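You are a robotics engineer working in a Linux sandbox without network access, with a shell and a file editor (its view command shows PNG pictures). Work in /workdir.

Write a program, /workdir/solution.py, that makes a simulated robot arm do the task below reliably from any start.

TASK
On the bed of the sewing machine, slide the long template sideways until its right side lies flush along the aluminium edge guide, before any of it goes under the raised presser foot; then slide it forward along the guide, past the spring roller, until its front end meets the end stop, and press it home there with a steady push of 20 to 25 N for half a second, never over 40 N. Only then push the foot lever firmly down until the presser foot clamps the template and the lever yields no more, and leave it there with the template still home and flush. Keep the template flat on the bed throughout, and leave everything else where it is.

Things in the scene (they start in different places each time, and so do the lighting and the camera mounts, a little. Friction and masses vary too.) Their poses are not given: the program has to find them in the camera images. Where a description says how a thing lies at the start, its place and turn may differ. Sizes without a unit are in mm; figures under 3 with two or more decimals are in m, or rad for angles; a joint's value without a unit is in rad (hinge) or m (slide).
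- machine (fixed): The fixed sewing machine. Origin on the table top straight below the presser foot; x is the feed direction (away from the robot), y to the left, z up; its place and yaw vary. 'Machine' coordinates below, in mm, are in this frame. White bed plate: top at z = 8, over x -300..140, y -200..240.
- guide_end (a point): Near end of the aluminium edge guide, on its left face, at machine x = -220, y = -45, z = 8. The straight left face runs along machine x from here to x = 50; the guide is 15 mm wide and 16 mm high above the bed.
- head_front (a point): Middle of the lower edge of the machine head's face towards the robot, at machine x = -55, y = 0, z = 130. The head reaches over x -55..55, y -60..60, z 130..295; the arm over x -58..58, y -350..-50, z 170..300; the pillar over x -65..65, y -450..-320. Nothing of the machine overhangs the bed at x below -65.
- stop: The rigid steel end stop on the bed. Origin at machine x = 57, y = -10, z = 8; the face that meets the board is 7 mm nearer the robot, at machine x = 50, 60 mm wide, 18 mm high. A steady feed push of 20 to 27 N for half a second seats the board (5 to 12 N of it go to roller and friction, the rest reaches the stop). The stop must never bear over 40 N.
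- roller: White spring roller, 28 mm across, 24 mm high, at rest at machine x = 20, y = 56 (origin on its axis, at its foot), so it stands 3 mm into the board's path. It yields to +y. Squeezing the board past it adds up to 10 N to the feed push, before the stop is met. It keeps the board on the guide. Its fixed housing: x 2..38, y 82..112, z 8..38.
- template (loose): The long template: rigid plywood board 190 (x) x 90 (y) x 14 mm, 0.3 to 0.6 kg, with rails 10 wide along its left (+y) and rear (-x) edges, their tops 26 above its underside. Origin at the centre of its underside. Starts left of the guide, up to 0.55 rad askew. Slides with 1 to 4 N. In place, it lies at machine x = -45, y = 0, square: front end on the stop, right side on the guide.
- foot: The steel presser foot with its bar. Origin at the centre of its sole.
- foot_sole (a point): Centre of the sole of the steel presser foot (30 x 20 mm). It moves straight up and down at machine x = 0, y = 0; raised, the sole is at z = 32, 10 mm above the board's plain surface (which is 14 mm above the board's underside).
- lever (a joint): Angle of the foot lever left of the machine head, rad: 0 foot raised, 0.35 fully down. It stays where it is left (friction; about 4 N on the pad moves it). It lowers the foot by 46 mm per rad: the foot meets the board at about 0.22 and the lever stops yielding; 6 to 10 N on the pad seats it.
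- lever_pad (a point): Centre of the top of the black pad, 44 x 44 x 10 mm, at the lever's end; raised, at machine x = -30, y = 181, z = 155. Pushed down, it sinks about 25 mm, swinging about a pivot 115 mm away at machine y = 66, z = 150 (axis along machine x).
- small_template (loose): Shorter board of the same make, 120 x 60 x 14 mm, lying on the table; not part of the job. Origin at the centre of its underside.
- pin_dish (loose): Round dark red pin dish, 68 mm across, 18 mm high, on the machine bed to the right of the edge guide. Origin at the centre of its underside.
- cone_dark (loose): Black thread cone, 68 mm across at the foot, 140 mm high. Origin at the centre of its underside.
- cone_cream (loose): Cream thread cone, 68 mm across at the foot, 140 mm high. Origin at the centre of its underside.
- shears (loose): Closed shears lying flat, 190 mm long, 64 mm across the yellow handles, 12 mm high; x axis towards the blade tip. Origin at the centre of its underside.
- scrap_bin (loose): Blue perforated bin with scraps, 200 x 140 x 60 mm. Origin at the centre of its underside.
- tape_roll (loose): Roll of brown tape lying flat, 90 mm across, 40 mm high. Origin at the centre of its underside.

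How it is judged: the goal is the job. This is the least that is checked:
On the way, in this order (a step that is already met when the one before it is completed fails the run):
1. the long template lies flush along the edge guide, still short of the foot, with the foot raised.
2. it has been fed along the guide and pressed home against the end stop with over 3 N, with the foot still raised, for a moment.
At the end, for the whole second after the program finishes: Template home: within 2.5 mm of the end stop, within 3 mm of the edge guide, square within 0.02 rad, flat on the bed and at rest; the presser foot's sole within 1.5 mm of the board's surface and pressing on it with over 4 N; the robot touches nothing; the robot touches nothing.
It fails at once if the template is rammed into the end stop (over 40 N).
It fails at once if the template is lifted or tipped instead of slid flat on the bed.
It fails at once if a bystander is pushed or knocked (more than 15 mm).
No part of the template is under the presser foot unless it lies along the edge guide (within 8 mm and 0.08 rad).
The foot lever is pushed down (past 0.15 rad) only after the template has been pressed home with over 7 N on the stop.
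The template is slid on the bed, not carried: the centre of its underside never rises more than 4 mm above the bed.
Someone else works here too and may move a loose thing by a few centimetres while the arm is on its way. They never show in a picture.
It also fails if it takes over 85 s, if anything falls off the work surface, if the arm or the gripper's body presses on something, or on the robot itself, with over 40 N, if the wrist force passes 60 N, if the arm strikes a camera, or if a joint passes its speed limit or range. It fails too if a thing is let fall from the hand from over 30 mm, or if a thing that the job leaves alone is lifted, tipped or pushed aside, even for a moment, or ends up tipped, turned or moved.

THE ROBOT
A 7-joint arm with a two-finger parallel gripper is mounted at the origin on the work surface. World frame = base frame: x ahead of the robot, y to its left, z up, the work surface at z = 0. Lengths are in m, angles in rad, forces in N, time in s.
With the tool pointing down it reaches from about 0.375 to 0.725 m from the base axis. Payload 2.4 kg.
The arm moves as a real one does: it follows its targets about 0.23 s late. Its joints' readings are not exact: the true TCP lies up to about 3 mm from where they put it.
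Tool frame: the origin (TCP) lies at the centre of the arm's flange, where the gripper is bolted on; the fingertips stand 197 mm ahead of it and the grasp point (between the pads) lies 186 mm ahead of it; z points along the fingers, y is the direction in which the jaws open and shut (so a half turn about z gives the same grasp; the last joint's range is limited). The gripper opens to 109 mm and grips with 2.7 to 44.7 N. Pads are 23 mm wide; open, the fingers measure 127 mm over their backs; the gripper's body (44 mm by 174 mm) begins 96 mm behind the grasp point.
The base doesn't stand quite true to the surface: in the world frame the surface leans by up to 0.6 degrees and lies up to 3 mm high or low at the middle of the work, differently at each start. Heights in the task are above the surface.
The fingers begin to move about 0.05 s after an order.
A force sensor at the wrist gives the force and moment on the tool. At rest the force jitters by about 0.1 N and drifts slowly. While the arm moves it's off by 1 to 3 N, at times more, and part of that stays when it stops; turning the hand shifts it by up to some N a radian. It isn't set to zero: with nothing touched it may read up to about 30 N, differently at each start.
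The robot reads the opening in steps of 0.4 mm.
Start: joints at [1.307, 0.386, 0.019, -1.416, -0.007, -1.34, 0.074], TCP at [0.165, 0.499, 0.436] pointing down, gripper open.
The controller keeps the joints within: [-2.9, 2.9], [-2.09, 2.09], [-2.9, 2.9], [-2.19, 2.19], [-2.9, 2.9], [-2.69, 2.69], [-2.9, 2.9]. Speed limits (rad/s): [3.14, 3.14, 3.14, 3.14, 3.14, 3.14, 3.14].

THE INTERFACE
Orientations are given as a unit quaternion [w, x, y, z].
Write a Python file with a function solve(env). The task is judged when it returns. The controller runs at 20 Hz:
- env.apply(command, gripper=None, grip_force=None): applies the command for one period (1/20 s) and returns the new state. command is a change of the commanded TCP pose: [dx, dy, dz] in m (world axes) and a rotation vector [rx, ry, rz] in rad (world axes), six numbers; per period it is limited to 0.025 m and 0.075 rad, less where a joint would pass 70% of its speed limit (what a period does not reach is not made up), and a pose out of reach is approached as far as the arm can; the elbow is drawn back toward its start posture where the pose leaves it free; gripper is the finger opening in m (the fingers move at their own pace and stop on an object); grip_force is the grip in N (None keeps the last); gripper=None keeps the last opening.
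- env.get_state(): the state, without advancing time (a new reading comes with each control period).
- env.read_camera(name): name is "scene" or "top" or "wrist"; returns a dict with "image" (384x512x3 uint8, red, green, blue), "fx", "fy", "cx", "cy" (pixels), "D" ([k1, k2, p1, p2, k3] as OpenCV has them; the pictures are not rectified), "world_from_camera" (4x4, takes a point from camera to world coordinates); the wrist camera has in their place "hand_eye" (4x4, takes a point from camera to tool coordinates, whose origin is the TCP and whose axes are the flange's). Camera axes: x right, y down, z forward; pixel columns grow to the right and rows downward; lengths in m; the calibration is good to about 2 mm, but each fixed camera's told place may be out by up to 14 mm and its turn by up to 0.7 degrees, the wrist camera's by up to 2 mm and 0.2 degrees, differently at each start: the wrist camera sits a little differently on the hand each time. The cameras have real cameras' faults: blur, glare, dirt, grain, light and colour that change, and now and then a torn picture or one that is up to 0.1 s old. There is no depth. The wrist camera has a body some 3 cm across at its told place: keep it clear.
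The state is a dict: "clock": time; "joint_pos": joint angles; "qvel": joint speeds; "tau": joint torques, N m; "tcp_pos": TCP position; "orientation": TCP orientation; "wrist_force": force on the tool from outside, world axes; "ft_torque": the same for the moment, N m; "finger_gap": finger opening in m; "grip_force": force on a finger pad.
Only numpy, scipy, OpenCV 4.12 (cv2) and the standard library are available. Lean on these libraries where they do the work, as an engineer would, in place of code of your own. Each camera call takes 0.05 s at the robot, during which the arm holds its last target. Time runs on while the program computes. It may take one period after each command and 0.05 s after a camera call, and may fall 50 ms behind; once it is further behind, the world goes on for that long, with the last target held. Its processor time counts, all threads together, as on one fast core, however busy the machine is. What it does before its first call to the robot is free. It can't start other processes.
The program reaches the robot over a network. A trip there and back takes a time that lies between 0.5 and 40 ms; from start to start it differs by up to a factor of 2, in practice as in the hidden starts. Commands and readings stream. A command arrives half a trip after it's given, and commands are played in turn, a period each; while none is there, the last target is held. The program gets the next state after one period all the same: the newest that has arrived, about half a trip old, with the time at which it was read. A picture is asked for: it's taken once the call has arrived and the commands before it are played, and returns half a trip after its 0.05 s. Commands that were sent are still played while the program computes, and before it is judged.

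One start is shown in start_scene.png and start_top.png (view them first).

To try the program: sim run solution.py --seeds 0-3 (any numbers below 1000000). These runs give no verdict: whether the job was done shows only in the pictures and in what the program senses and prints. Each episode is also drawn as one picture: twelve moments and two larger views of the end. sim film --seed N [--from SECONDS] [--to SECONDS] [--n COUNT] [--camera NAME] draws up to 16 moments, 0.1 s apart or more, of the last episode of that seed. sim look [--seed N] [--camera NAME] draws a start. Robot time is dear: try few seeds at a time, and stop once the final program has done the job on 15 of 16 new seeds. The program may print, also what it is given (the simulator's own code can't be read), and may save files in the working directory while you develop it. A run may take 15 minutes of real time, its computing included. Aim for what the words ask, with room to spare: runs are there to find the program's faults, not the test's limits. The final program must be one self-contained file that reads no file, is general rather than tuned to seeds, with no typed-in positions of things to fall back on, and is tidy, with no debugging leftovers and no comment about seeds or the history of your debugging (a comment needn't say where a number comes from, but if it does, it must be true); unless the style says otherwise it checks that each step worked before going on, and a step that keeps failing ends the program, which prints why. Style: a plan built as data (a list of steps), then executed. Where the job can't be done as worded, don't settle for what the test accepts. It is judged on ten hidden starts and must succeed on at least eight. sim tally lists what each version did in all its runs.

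View /workdir/start_scene.png

View /workdir/start_top.png

```bash
cd /workdir; ls -la; sim --help; sim run --help; sim look --help; sim film --help; nproc; python3 -V
```

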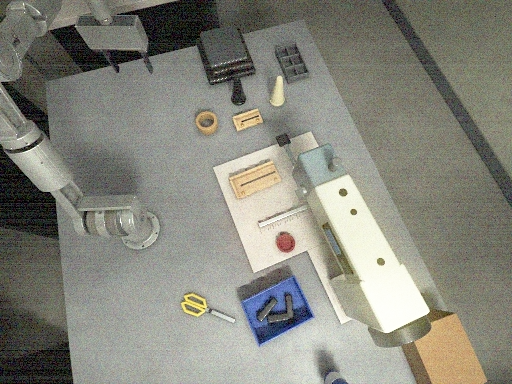

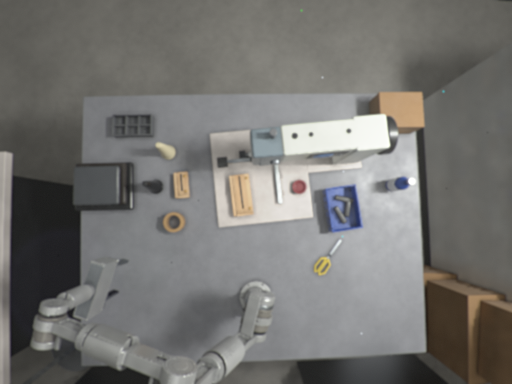

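```text
total 640
drwxr-xr-x  3 agent agent   4096 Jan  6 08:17 .
drwxr-xr-x 23 root  root    4096 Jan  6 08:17 ..
drwxr-xr-x  2 agent agent   4096 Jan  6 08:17 pics
-rw-r--r--  1 agent agent 438607 Jan  1  1970 start_scene.png
-rw-r--r--  1 agent agent 198144 Jan  1  1970 start_top.png
usage: sim [-h] {run,look,film,tally} ...

positional arguments:
  {run,look,film,tally}

options:
  -h, --help            show this help message and exit
usage: sim run [-h] [--seeds SEEDS] [--film] program

positional arguments:
  program

options:
  -h, --help     show this help message and exit
  --seeds SEEDS
  --film
usage: sim look [-h] [--seed SEED] [--camera CAMERA]

options:
  -h, --help       show this help message and exit
  --seed SEED
  --camera CAMERA
usage: sim film [-h] [--seed SEED] [--from START] [--to STOP] [--n N]
                [--camera CAMERA]

options:
  -h, --help       show this help message and exit
  --seed SEED
  --from START
  --to STOP
  --n N
  --camera CAMERA
4
Python 3.13.15
```

```bash
cd /workdir; ls pics; for s in 0 1 2; do for c in top scene wrist; do sim look --seed $s --camera $c; done; done; ls -la pics; sim tally
```

```text
picture: /workdir/pics/look_1.png
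picture: /workdir/pics/look_2.png
picture: /workdir/pics/look_3.png
picture: /workdir/pics/look_4.png
picture: /workdir/pics/look_5.png
picture: /workdir/pics/look_6.png
picture: /workdir/pics/look_7.png
picture: /workdir/pics/look_8.png
picture: /workdir/pics/look_9.png
total 2080
drwxr-xr-x 2 agent agent   4096 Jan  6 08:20 .
drwxr-xr-x 3 agent agent   4096 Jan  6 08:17 ..
-rw-r--r-- 1 agent agent 199652 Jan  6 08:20 look_1.png
-rw-r--r-- 1 agent agent 384954 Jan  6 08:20 look_2.png
-rw-r--r-- 1 agent agent 224901 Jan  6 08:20 look_3.png
-rw-r--r-- 1 agent agent 202800 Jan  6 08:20 look_4.png
-rw-r--r-- 1 agent agent 227126 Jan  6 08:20 look_5.png
-rw-r--r-- 1 agent agent 202283 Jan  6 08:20 look_6.png
-rw-r--r-- 1 agent agent 243713 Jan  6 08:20 look_7.png
-rw-r--r-- 1 agent agent 222830 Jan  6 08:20 look_8.png
-rw-r--r-- 1 agent agent 197142 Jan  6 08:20 look_9.png
no runs yet
```

```bash
cd /workdir; python3 -c "
import cv2,numpy as np
im=[cv2.imread(f'pics/look_{i}.png') for i in range(1,10)]
print([i.shape for i in im])
cv2.imwrite('m.png',np.vstack([np.hstack(im[i*3:i*3+3]) for i in range(3)]))
a=cv2.imread('start_top.png')[90:260,170:420]
b=cv2.imread('start_scene.png')[110:280,180:430]
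cv2.imwrite('z.png',cv2.resize(np.vstack([a,b]),None,fx=4,fy=4,interpolation=cv2.INTER_CUBIC))
"
```

View /workdir/m.png

View /workdir/z.png

```text
[(384, 512, 3), (384, 512, 3), (384, 512, 3), (384, 512, 3), (384, 512, 3), (384, 512, 3), (384, 512, 3), (384, 512, 3), (384, 512, 3)]
```

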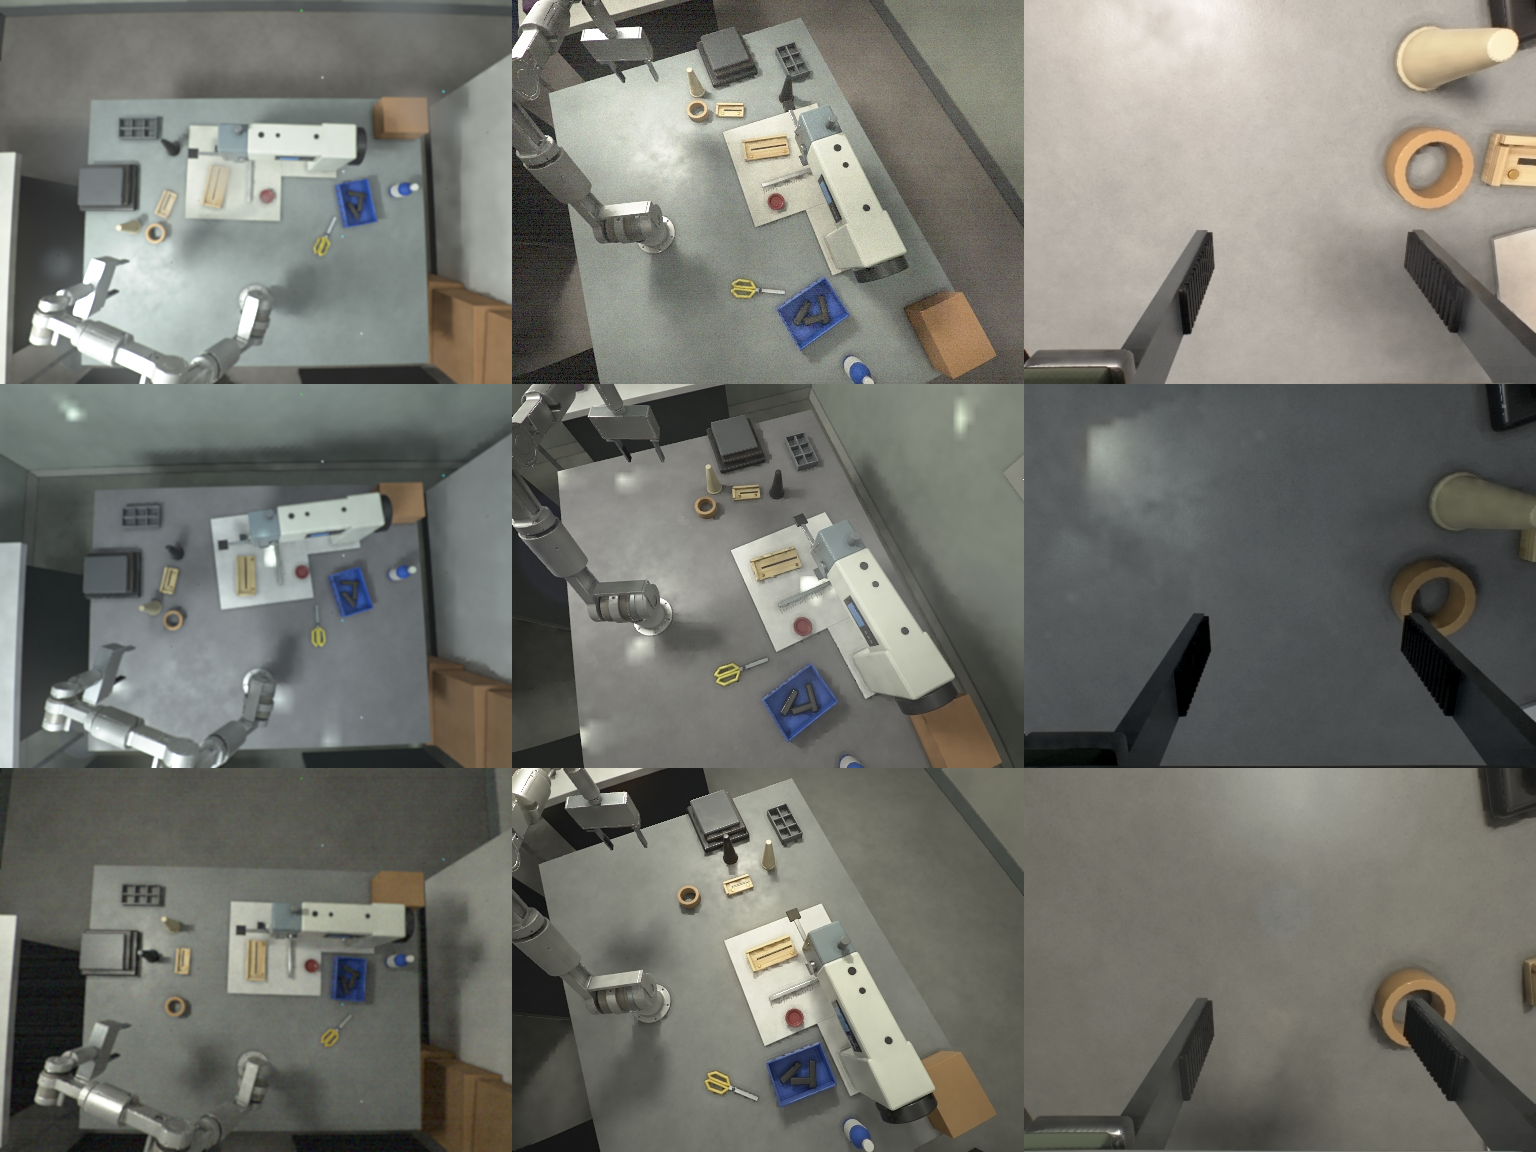

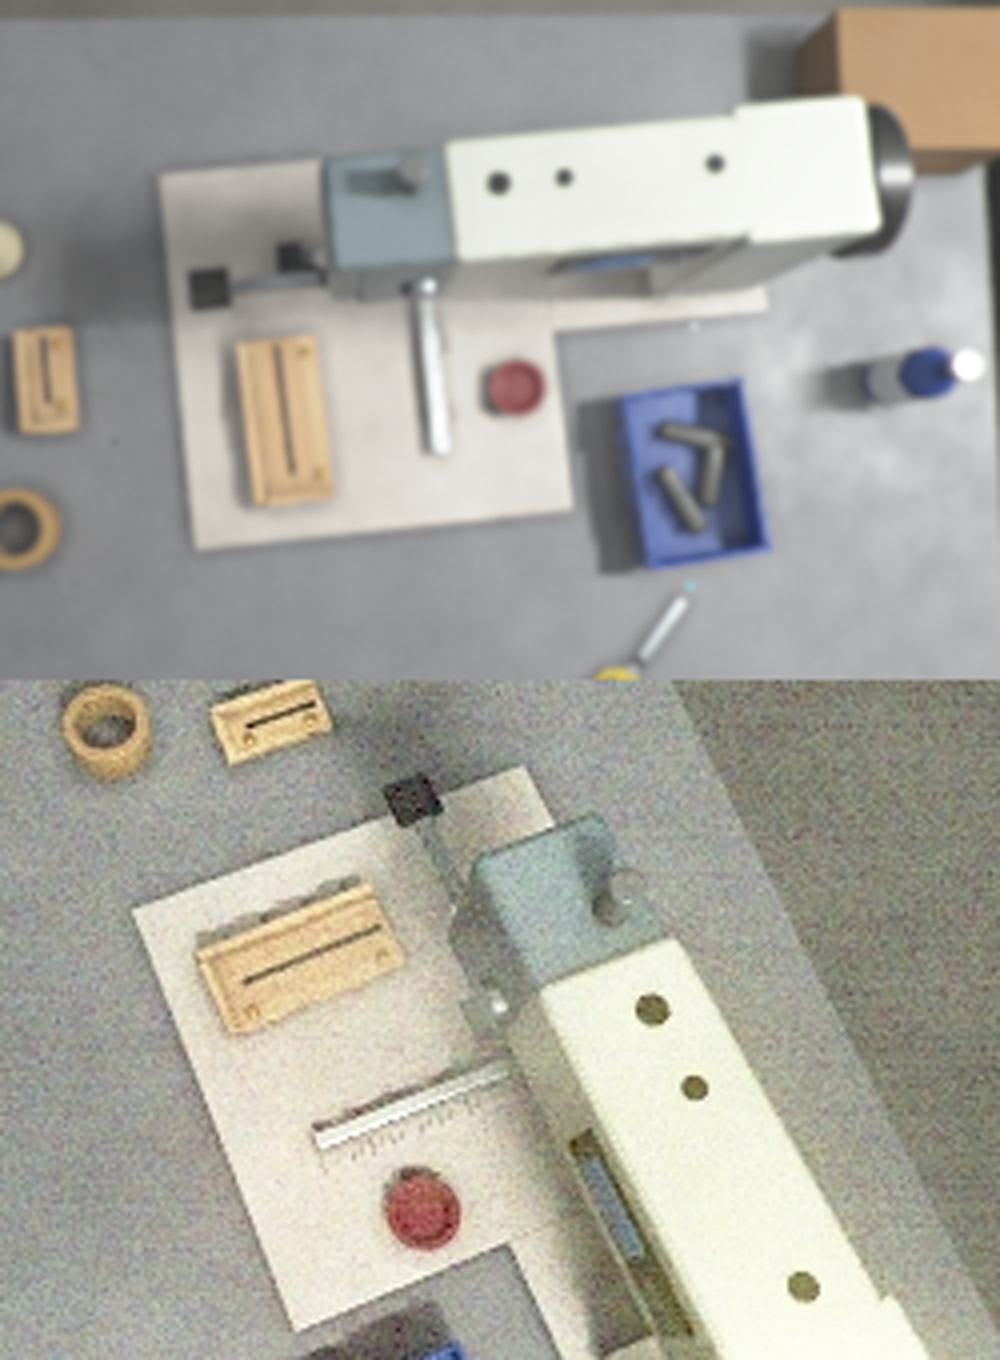

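```bash
cd /workdir; mkdir -p dev data; cat > dev/p0.py <<'E'
import numpy as np, pickle, time
def solve(env):
    np.set_printoptions(precision=4,suppress=True)
    s=env.get_state(); print(s)
    d={'s':s}
    for c in ('top','scene','wrist'):
        r=env.read_camera(c); d[c]=[r]+[env.read_camera(c) for _ in range(2)]
        print(c,{k:v for k,v in r.items() if k!='image'})
    print(env.get_state()['clock'])
    pickle.dump(d,open('/workdir/data/p0_%d.pkl'%(time.time()*1000),'wb'))
E
time sim run dev/p0.py --seeds 0; ls data
```

```text
seed 0: ran (2.11 s)
  peaks (forces smoothed over 0.04 s; joint_speed as a share of its limit): {'wrist_N': 0.01, 'joint_speed': 0.0}
  printed:
    {'clock': 0.0, 'joint_pos': array([ 1.3065,  0.3883,  0.022 , -1.4164, -0.0047, -1.3378,  0.0756]), 'qvel': array([-0.0013, -0.0004, -0.0008,  0.0009,  0.0002,  0.0021,  0.0007]), 'tau': array([ -0.1179, -19.5055,  -1.0574,  10.3718,  -0.3731,  -0.0348,
             0.0135]), 'tcp_pos': array([0.1636, 0.4998, 0.4343]), 'orientation': array([-0.0012,  0.8103,  0.586 , -0.0015]), 'wrist_force': array([  3.5931,   6.8553, -11.4794]), 'ft_torque': array([ 0.1723, -0.2159, -0.0761]), 'grip_force': 0.0, 'finger_gap': 0.109028}
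    top {'fx': 267.8857142857143, 'fy': 267.8857142857143, 'cx': 258.7, 'cy': 198.81428571428572, 'D': array([-0.0303,  0.    ,  0.    ,  0.    ,  0.    ]), 'world_from_camera': array([[-0.013 , -0.9975,  0.0689,  0.3861],
           [-0.9999,  0.0133,  0.0031, -0.0209],
           [-0.004 , -0.0688, -0.9976,  1.2566],
           [ 0.    ,  0.    ,  0.    ,  1.    ]])}
    scene {'fx': 271.208, 'fy': 270.472, 'cx': 253.12399999999997, 'cy': 185.908, 'D': array([ 0.057, -0.05 ,  0.   ,  0.   ,  0.   ]), 'world_from_camera': array([[ 0.9296, -0.3529,  0.1062,  0.3362],
           [-0.3683, -0.8805,  0.2983, -0.3046],
           [-0.0117, -0.3165, -0.9485,  1.0668],
           [ 0.    ,  0.    ,  0.    ,  1.    ]])}
    wrist {'fx': 343.0613333333333, 'fy': 345.37600000000003, 'cx': 255.5, 'cy': 191.5, 'D': array([-0.0654,  0.06  ,  0.    ,  0.    ,  0.    ]), 'hand_eye': array([[ 0.0004, -0.9595, -0.2817,  0.0834],
           [ 1.    ,  0.0003,  0.0002, -0.0175],
           [-0.0001, -0.2817,  0.9595,  0.0197],
           [ 0.    ,  0.    ,  0.    ,  1.    ]])}
    0.7917
1 run
p0_1799223648294.pkl

real	0m5.292s
user	0m0.032s
sys	0m0.005s
```

```bash
cd /workdir; cat > dev/p1.py <<'E'
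import numpy as np, pickle, time
from scipy.spatial.transform import Rotation as Rot
def RR(yaw,tilt):
    return Rot.from_euler('z',yaw)*Rot.from_euler('y',-tilt)*Rot.from_euler('x',np.pi)
def solve(env):
    np.set_printoptions(precision=4,suppress=True)
    log=[];shots=[]
    s=env.get_state()
    P=[s['tcp_pos'].copy(),Rot.from_quat(s['orientation'],scalar_first=True)]
    def step(p,R,g=None):
        s=env.apply(np.r_[p-P[0],(R*P[1].inv()).as_rotvec()],gripper=g); P[:]=[p,R]
        log.append((dict(s),p.copy(),R.as_quat())); return s
    def move(p,R,g=None,v=.25,w=.8):
        p=np.array(p);p0,R0=P; rv=(R*R0.inv()).as_rotvec()
        n=int(max(np.linalg.norm(p-p0)/v,np.linalg.norm(rv)/w,.3)*20*1.5)
        for i in range(1,n+1):
            u=i/n;u=u*u*(3-2*u); step(p0+u*(p-p0),Rot.from_rotvec(u*rv)*R0,g)
        for i in range(14): s=step(p,R,g)
        print(s['clock'],s['tcp_pos']-p,(Rot.from_quat(s['orientation'],scalar_first=True)*R.inv()).as_rotvec(),s['joint_pos'],s['wrist_force'])
    def shot(c):
        r=env.read_camera(c); shots.append((c,r,dict(env.get_state())))
    shot('top');shot('scene');shot('top');shot('scene')
    move([.42,.03,.47],RR(0,.28),0.);shot('wrist');shot('wrist');shot('scene')
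    move([.40,.03,.36],RR(0,.28),0.);shot('wrist');shot('wrist')
    move([.44,.12,.36],RR(-np.pi/2,.15),0.06);shot('wrist');shot('wrist');shot('scene');shot('top')
    pickle.dump((log,shots),open('/workdir/data/p1_%d.pkl'%(time.time()*1000),'wb'))
E
time sim run dev/p1.py --seeds 0-3; ls data pics
```

```text
seed 0: ran (11.37 s)
  peaks (forces smoothed over 0.04 s; joint_speed as a share of its limit): {'wrist_N': 0.62, 'joint_speed': 0.28}
  printed:
    4.2417 [ 0.0017 -0.0005  0.002 ] [-0.0035 -0.0022  0.    ] [ 0.4873  0.1363 -0.3559 -1.6873  0.0056 -1.0474  0.1385] [  5.8322   4.4896 -10.4778]
    5.8667 [ 0.001  -0.0013  0.0018] [-0.0029 -0.0013 -0.0015] [ 0.4293  0.1816 -0.286  -1.9706  0.0076 -0.7189  0.151 ] [  6.003    4.423  -10.5054]
    9.7 [ 0.0017 -0.001   0.0018] [-0.0007  0.0023 -0.0008] [ 0.6112  0.3868 -0.3109 -1.702  -0.0296 -1.1196  1.9041] [  3.3493   0.8313 -11.0051]
seed 1: ran (11.23 s)
  peaks (forces smoothed over 0.04 s; joint_speed as a share of its limit): {'wrist_N': 0.72, 'joint_speed': 0.27}
  printed:
    4.2083 [ 0.0034 -0.0002  0.0016] [-0.0025 -0.0025 -0.0042] [ 0.4836  0.1396 -0.353  -1.6846  0.0065 -1.0465  0.1419] [-1.7736 -6.4995 -3.577 ]
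    5.8 [ 0.0027 -0.0005  0.0014] [-0.0019 -0.0016 -0.0047] [ 0.4277  0.1851 -0.2838 -1.9675  0.0081 -0.7182  0.1548] [-1.8655 -6.5068 -3.1568]
    9.6083 [ 0.0033 -0.0004  0.0014] [-0.0011  0.0018 -0.0042] [ 0.6096  0.3903 -0.3095 -1.6978 -0.0294 -1.1204  1.9075] [-1.9932 -3.4033 -3.0536]
seed 2: ran (11.27 s)
  peaks (forces smoothed over 0.04 s; joint_speed as a share of its limit): {'wrist_N': 0.65, 'joint_speed': 0.28}
  printed:
    4.2083 [0.0009 0.0005 0.0006] [-0.0041  0.0004  0.0018] [ 0.4894  0.136  -0.355  -1.6912  0.0048 -1.0464  0.1398] [-1.2445 -2.8344 -9.5941]
    5.8083 [ 0.0003 -0.0004  0.0005] [-0.0034  0.0013 -0.0002] [ 0.432   0.1826 -0.2864 -1.9737  0.0076 -0.7176  0.1519] [-1.0603 -2.9972 -9.6712]
    9.625 [ 0.0009 -0.0002  0.0004] [0.0018 0.0027 0.0005] [ 0.6135  0.3872 -0.3118 -1.7054 -0.0263 -1.1155  1.9028] [-1.8905 -2.4514 -9.5818]
seed 3: ran (11.37 s)
  peaks (forces smoothed over 0.04 s; joint_speed as a share of its limit): {'wrist_N': 0.61, 'joint_speed': 0.27}
  printed:
    4.2417 [ 0.001  -0.0001  0.0006] [-0.0042  0.0004  0.0005] [ 0.4887  0.1362 -0.3557 -1.6911  0.0049 -1.0464  0.1396] [ 3.4411 -0.5427  0.2158]
    5.8667 [ 0.0002 -0.0004  0.0005] [-0.0035  0.0012 -0.    ] [ 0.4323  0.1826 -0.2867 -1.9736  0.0075 -0.7176  0.1518] [ 3.5969 -0.6441  0.3891]
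    9.7 [ 0.0009 -0.0002  0.0004] [0.0018 0.0028 0.0008] [ 0.614   0.3875 -0.3125 -1.7053 -0.026  -1.1155  1.9023] [ 2.2382 -1.2032  0.1936]
seed 0 drawn, picture: /workdir/pics/film_5_0.png
seed 1 drawn, picture: /workdir/pics/film_5_1.png
seed 2 drawn, picture: /workdir/pics/film_5_2.png
seed 3 drawn, picture: /workdir/pics/film_5_3.png
4 run
data:
p0_1799223648294.pkl
p1_1799223737306.pkl
p1_1799223737624.pkl
p1_1799223737673.pkl
p1_1799223738373.pkl

pics:
film_5_0.png
film_5_1.png
film_5_2.png
film_5_3.png
look_1.png
look_2.png
look_3.png
look_4.png
look_5.png
look_6.png
look_7.png
look_8.png
look_9.png

real	0m19.588s
user	0m0.042s
sys	0m0.004s
```

```bash
cd /workdir; cat > dev/v1.py <<'E'
import pickle,glob,cv2,numpy as np
rows=[]
for f in sorted(glob.glob('data/p1_*')):
    log,sh=pickle.load(open(f,'rb'))
    w=[s[1]['image'][...,::-1] for s in sh if s[0]=='wrist']
    rows.append(np.hstack(w[::2]))
cv2.imwrite('m.png',np.vstack(rows))
E
python3 dev/v1.py
```

View /workdir/m.png

View /workdir/pics/film_5_0.png

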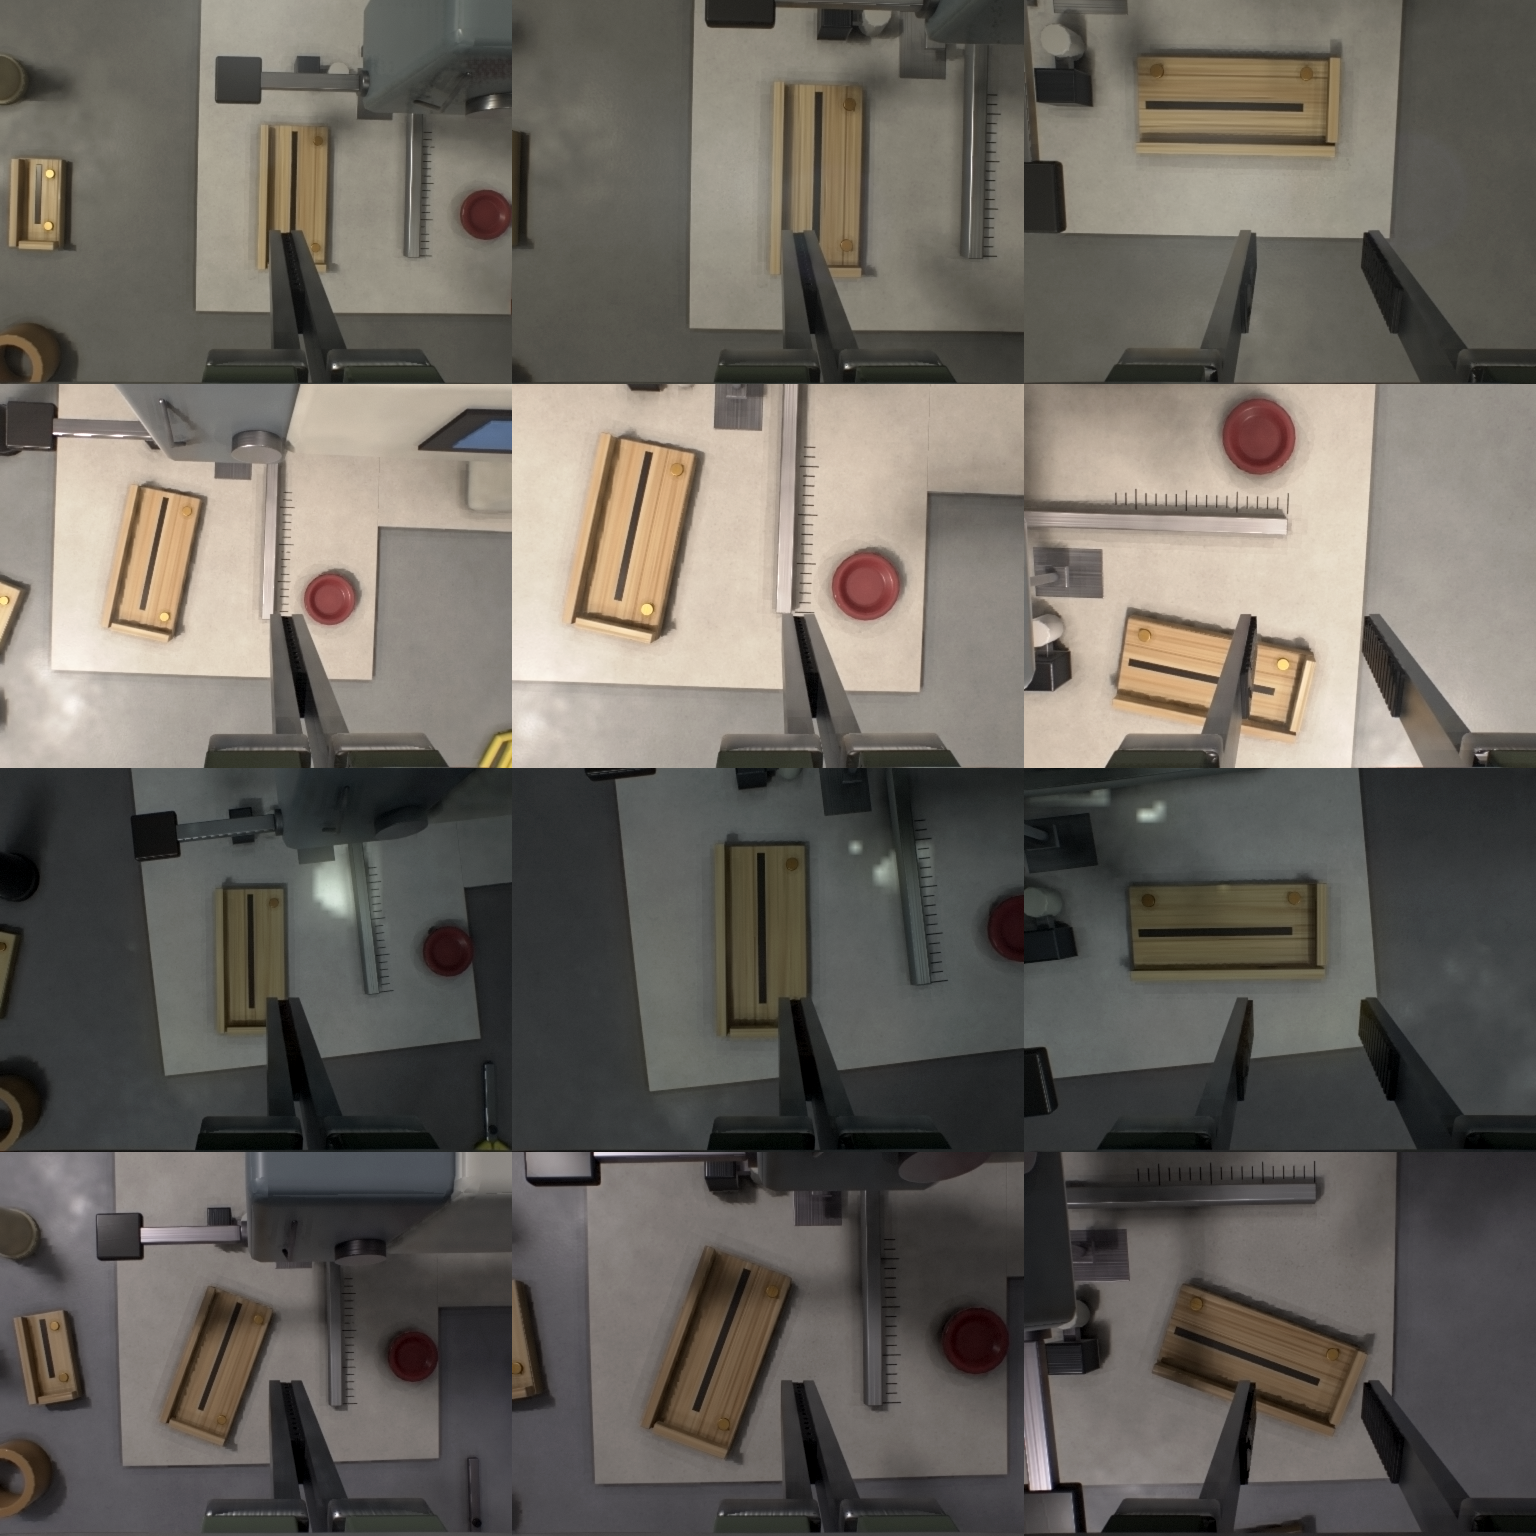

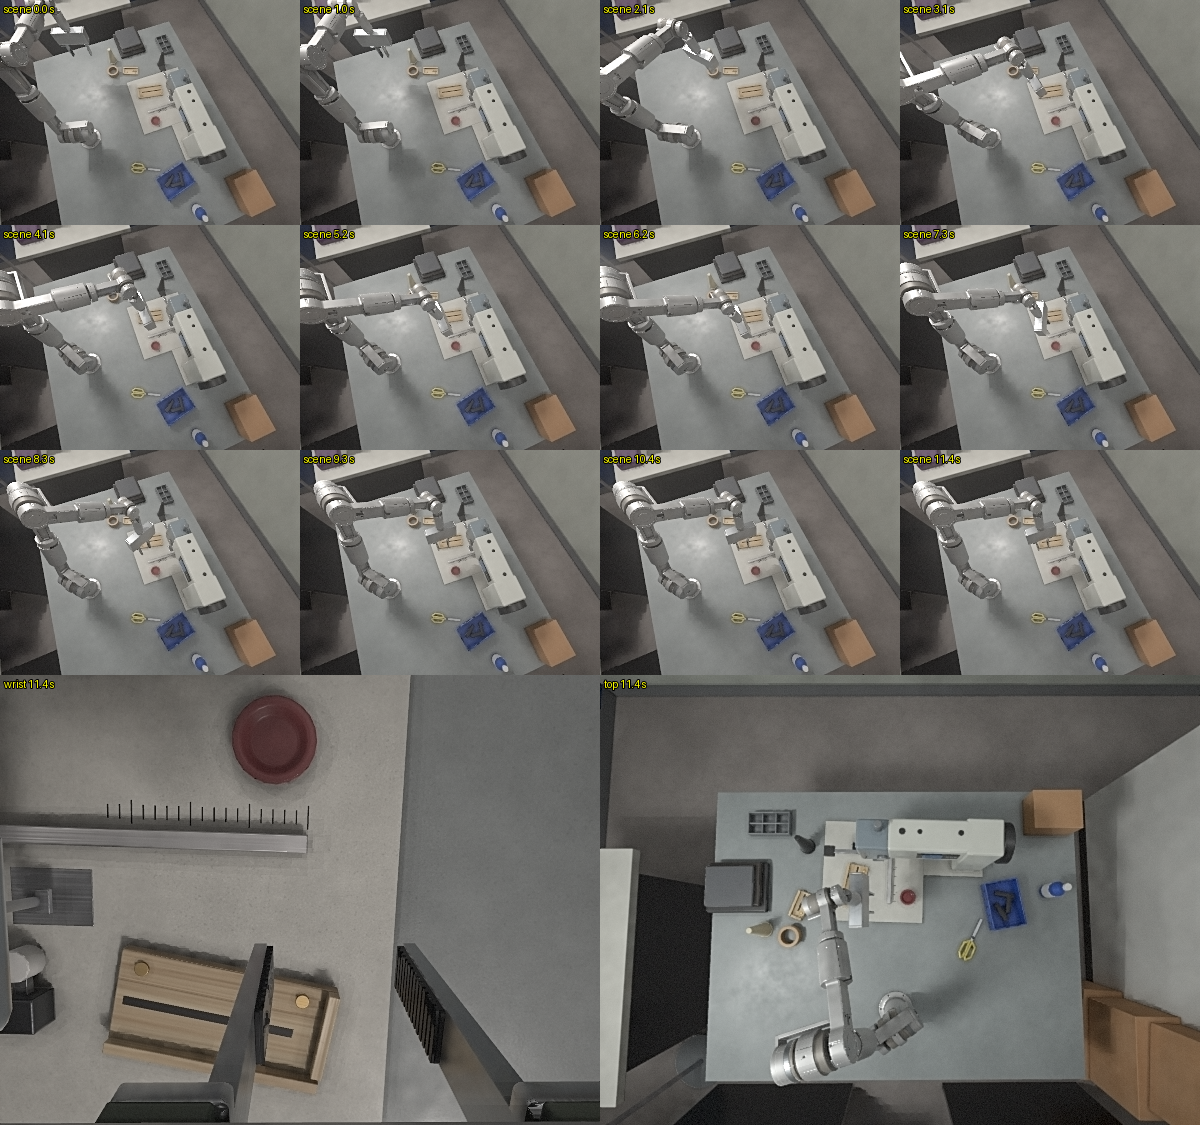

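```bash
cd /workdir; cat > dev/kin.py <<'E'
import pickle,glob,numpy as np,itertools
from scipy.spatial.transform import Rotation as Rot
from scipy.optimize import least_squares
np.set_printoptions(precision=4,suppress=True,linewidth=150)
log,_=pickle.load(open(sorted(glob.glob('data/p1_*'))[0],'rb'))
q=np.array([l[0]['joint_pos'] for l in log]);p=np.array([l[0]['tcp_pos'] for l in log]);R=Rot.from_quat([l[0]['orientation'] for l in log],scalar_first=True)
best=[]
for sg in itertools.product([1,-1],repeat=6):
    sg=(1,)+sg
    A=Rot.identity(len(q))
    for i in range(7): A=A*Rot.from_euler('zy'[i%2],sg[i]*q[:,i])
    d=A.inv()*R; best.append(((d*d.mean().inv()).magnitude().mean(),sg,d.mean().as_rotvec()))
best.sort(key=lambda b:b[0]);print(best[:3])
sg=best[0][1]
A=Rot.identity(len(q));M=[np.tile(np.eye(3)[:,2:],(len(q),1,1))]
for i in range(7):
    A=A*Rot.from_euler('zy'[i%2],sg[i]*q[:,i]); 
    if i%2==1 or i==4:M.append(A.as_matrix())
M=np.concatenate(M,2).reshape(-1,13)
x=np.linalg.lstsq(M,p.ravel(),rcond=1e-5)[0];print(x,np.abs(M@x-p.ravel()).max())
for l in log[20:70:3]: print(l[0]['clock'],l[1]-l[0]['tcp_pos'],l[0]['wrist_force'])
E
python3 dev/kin.py
```

```text
[(np.float64(2.184809703029863e-16), (1, 1, 1, -1, 1, -1, 1), array([-0.    , -0.    ,  3.1416])), (np.float64(0.05400761709812048), (1, 1, 1, -1, -1, -1, 1), array([-0.0345, -0.0336,  3.1171])), (np.float64(0.15934100085091638), (1, -1, 1, 1, 1, 1, 1), array([-0.6019, -0.0209,  3.0833]))]
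[ 0.2257  0.      0.0637  0.4677 -0.     -0.0632  0.178  -0.     -0.018   0.178   0.     -0.018   0.1411] 7.771561172376096e-16
1.3583 [ 0.0232 -0.0433  0.0026] [ -1.1297  -2.9194 -11.5038]
1.5083 [ 0.0253 -0.0473  0.0029] [ -0.0953  -2.5509 -10.8954]
1.6583 [ 0.0268 -0.0506  0.0031] [ -1.1893  -2.9472 -10.3715]
1.8083 [ 0.0278 -0.0529  0.0032] [  0.1107  -2.0295 -11.0131]
1.9583 [ 0.0283 -0.0541  0.0033] [-1.5454 -2.81   -9.4532]
2.1083 [ 0.0284 -0.0544  0.0034] [ -0.0114  -3.4474 -11.1718]
2.2583 [ 0.028  -0.0537  0.0034] [-0.7967 -2.8247 -9.7496]
2.4083 [ 0.0271 -0.052   0.0034] [-1.7456 -1.574  -9.775 ]
2.5583 [ 0.0257 -0.0491  0.0033] [-0.6188 -3.0959 -8.8046]
2.7083 [ 0.025  -0.0446  0.0038] [ -1.1648  -2.0041 -10.6721]
2.8583 [ 0.023  -0.0396  0.003 ] [ -1.4686  -2.4483 -10.3222]
3.0083 [ 0.0202 -0.0337  0.0026] [-1.4221 -3.2874 -9.8053]
3.1583 [ 0.0167 -0.0261  0.0021] [-0.6912 -3.5025 -9.1832]
3.3083 [ 0.0129 -0.0181  0.0015] [-0.5425 -4.1221 -9.5791]
3.4583 [ 0.0083 -0.0091  0.0007] [-1.057  -2.9962 -9.6745]
3.6083 [ 0.0033 -0.0027  0.0001] [-1.1769 -3.2959 -9.644 ]
3.7583 [ 0.001  -0.0004 -0.    ] [-1.4943 -2.7952 -9.7303]
```

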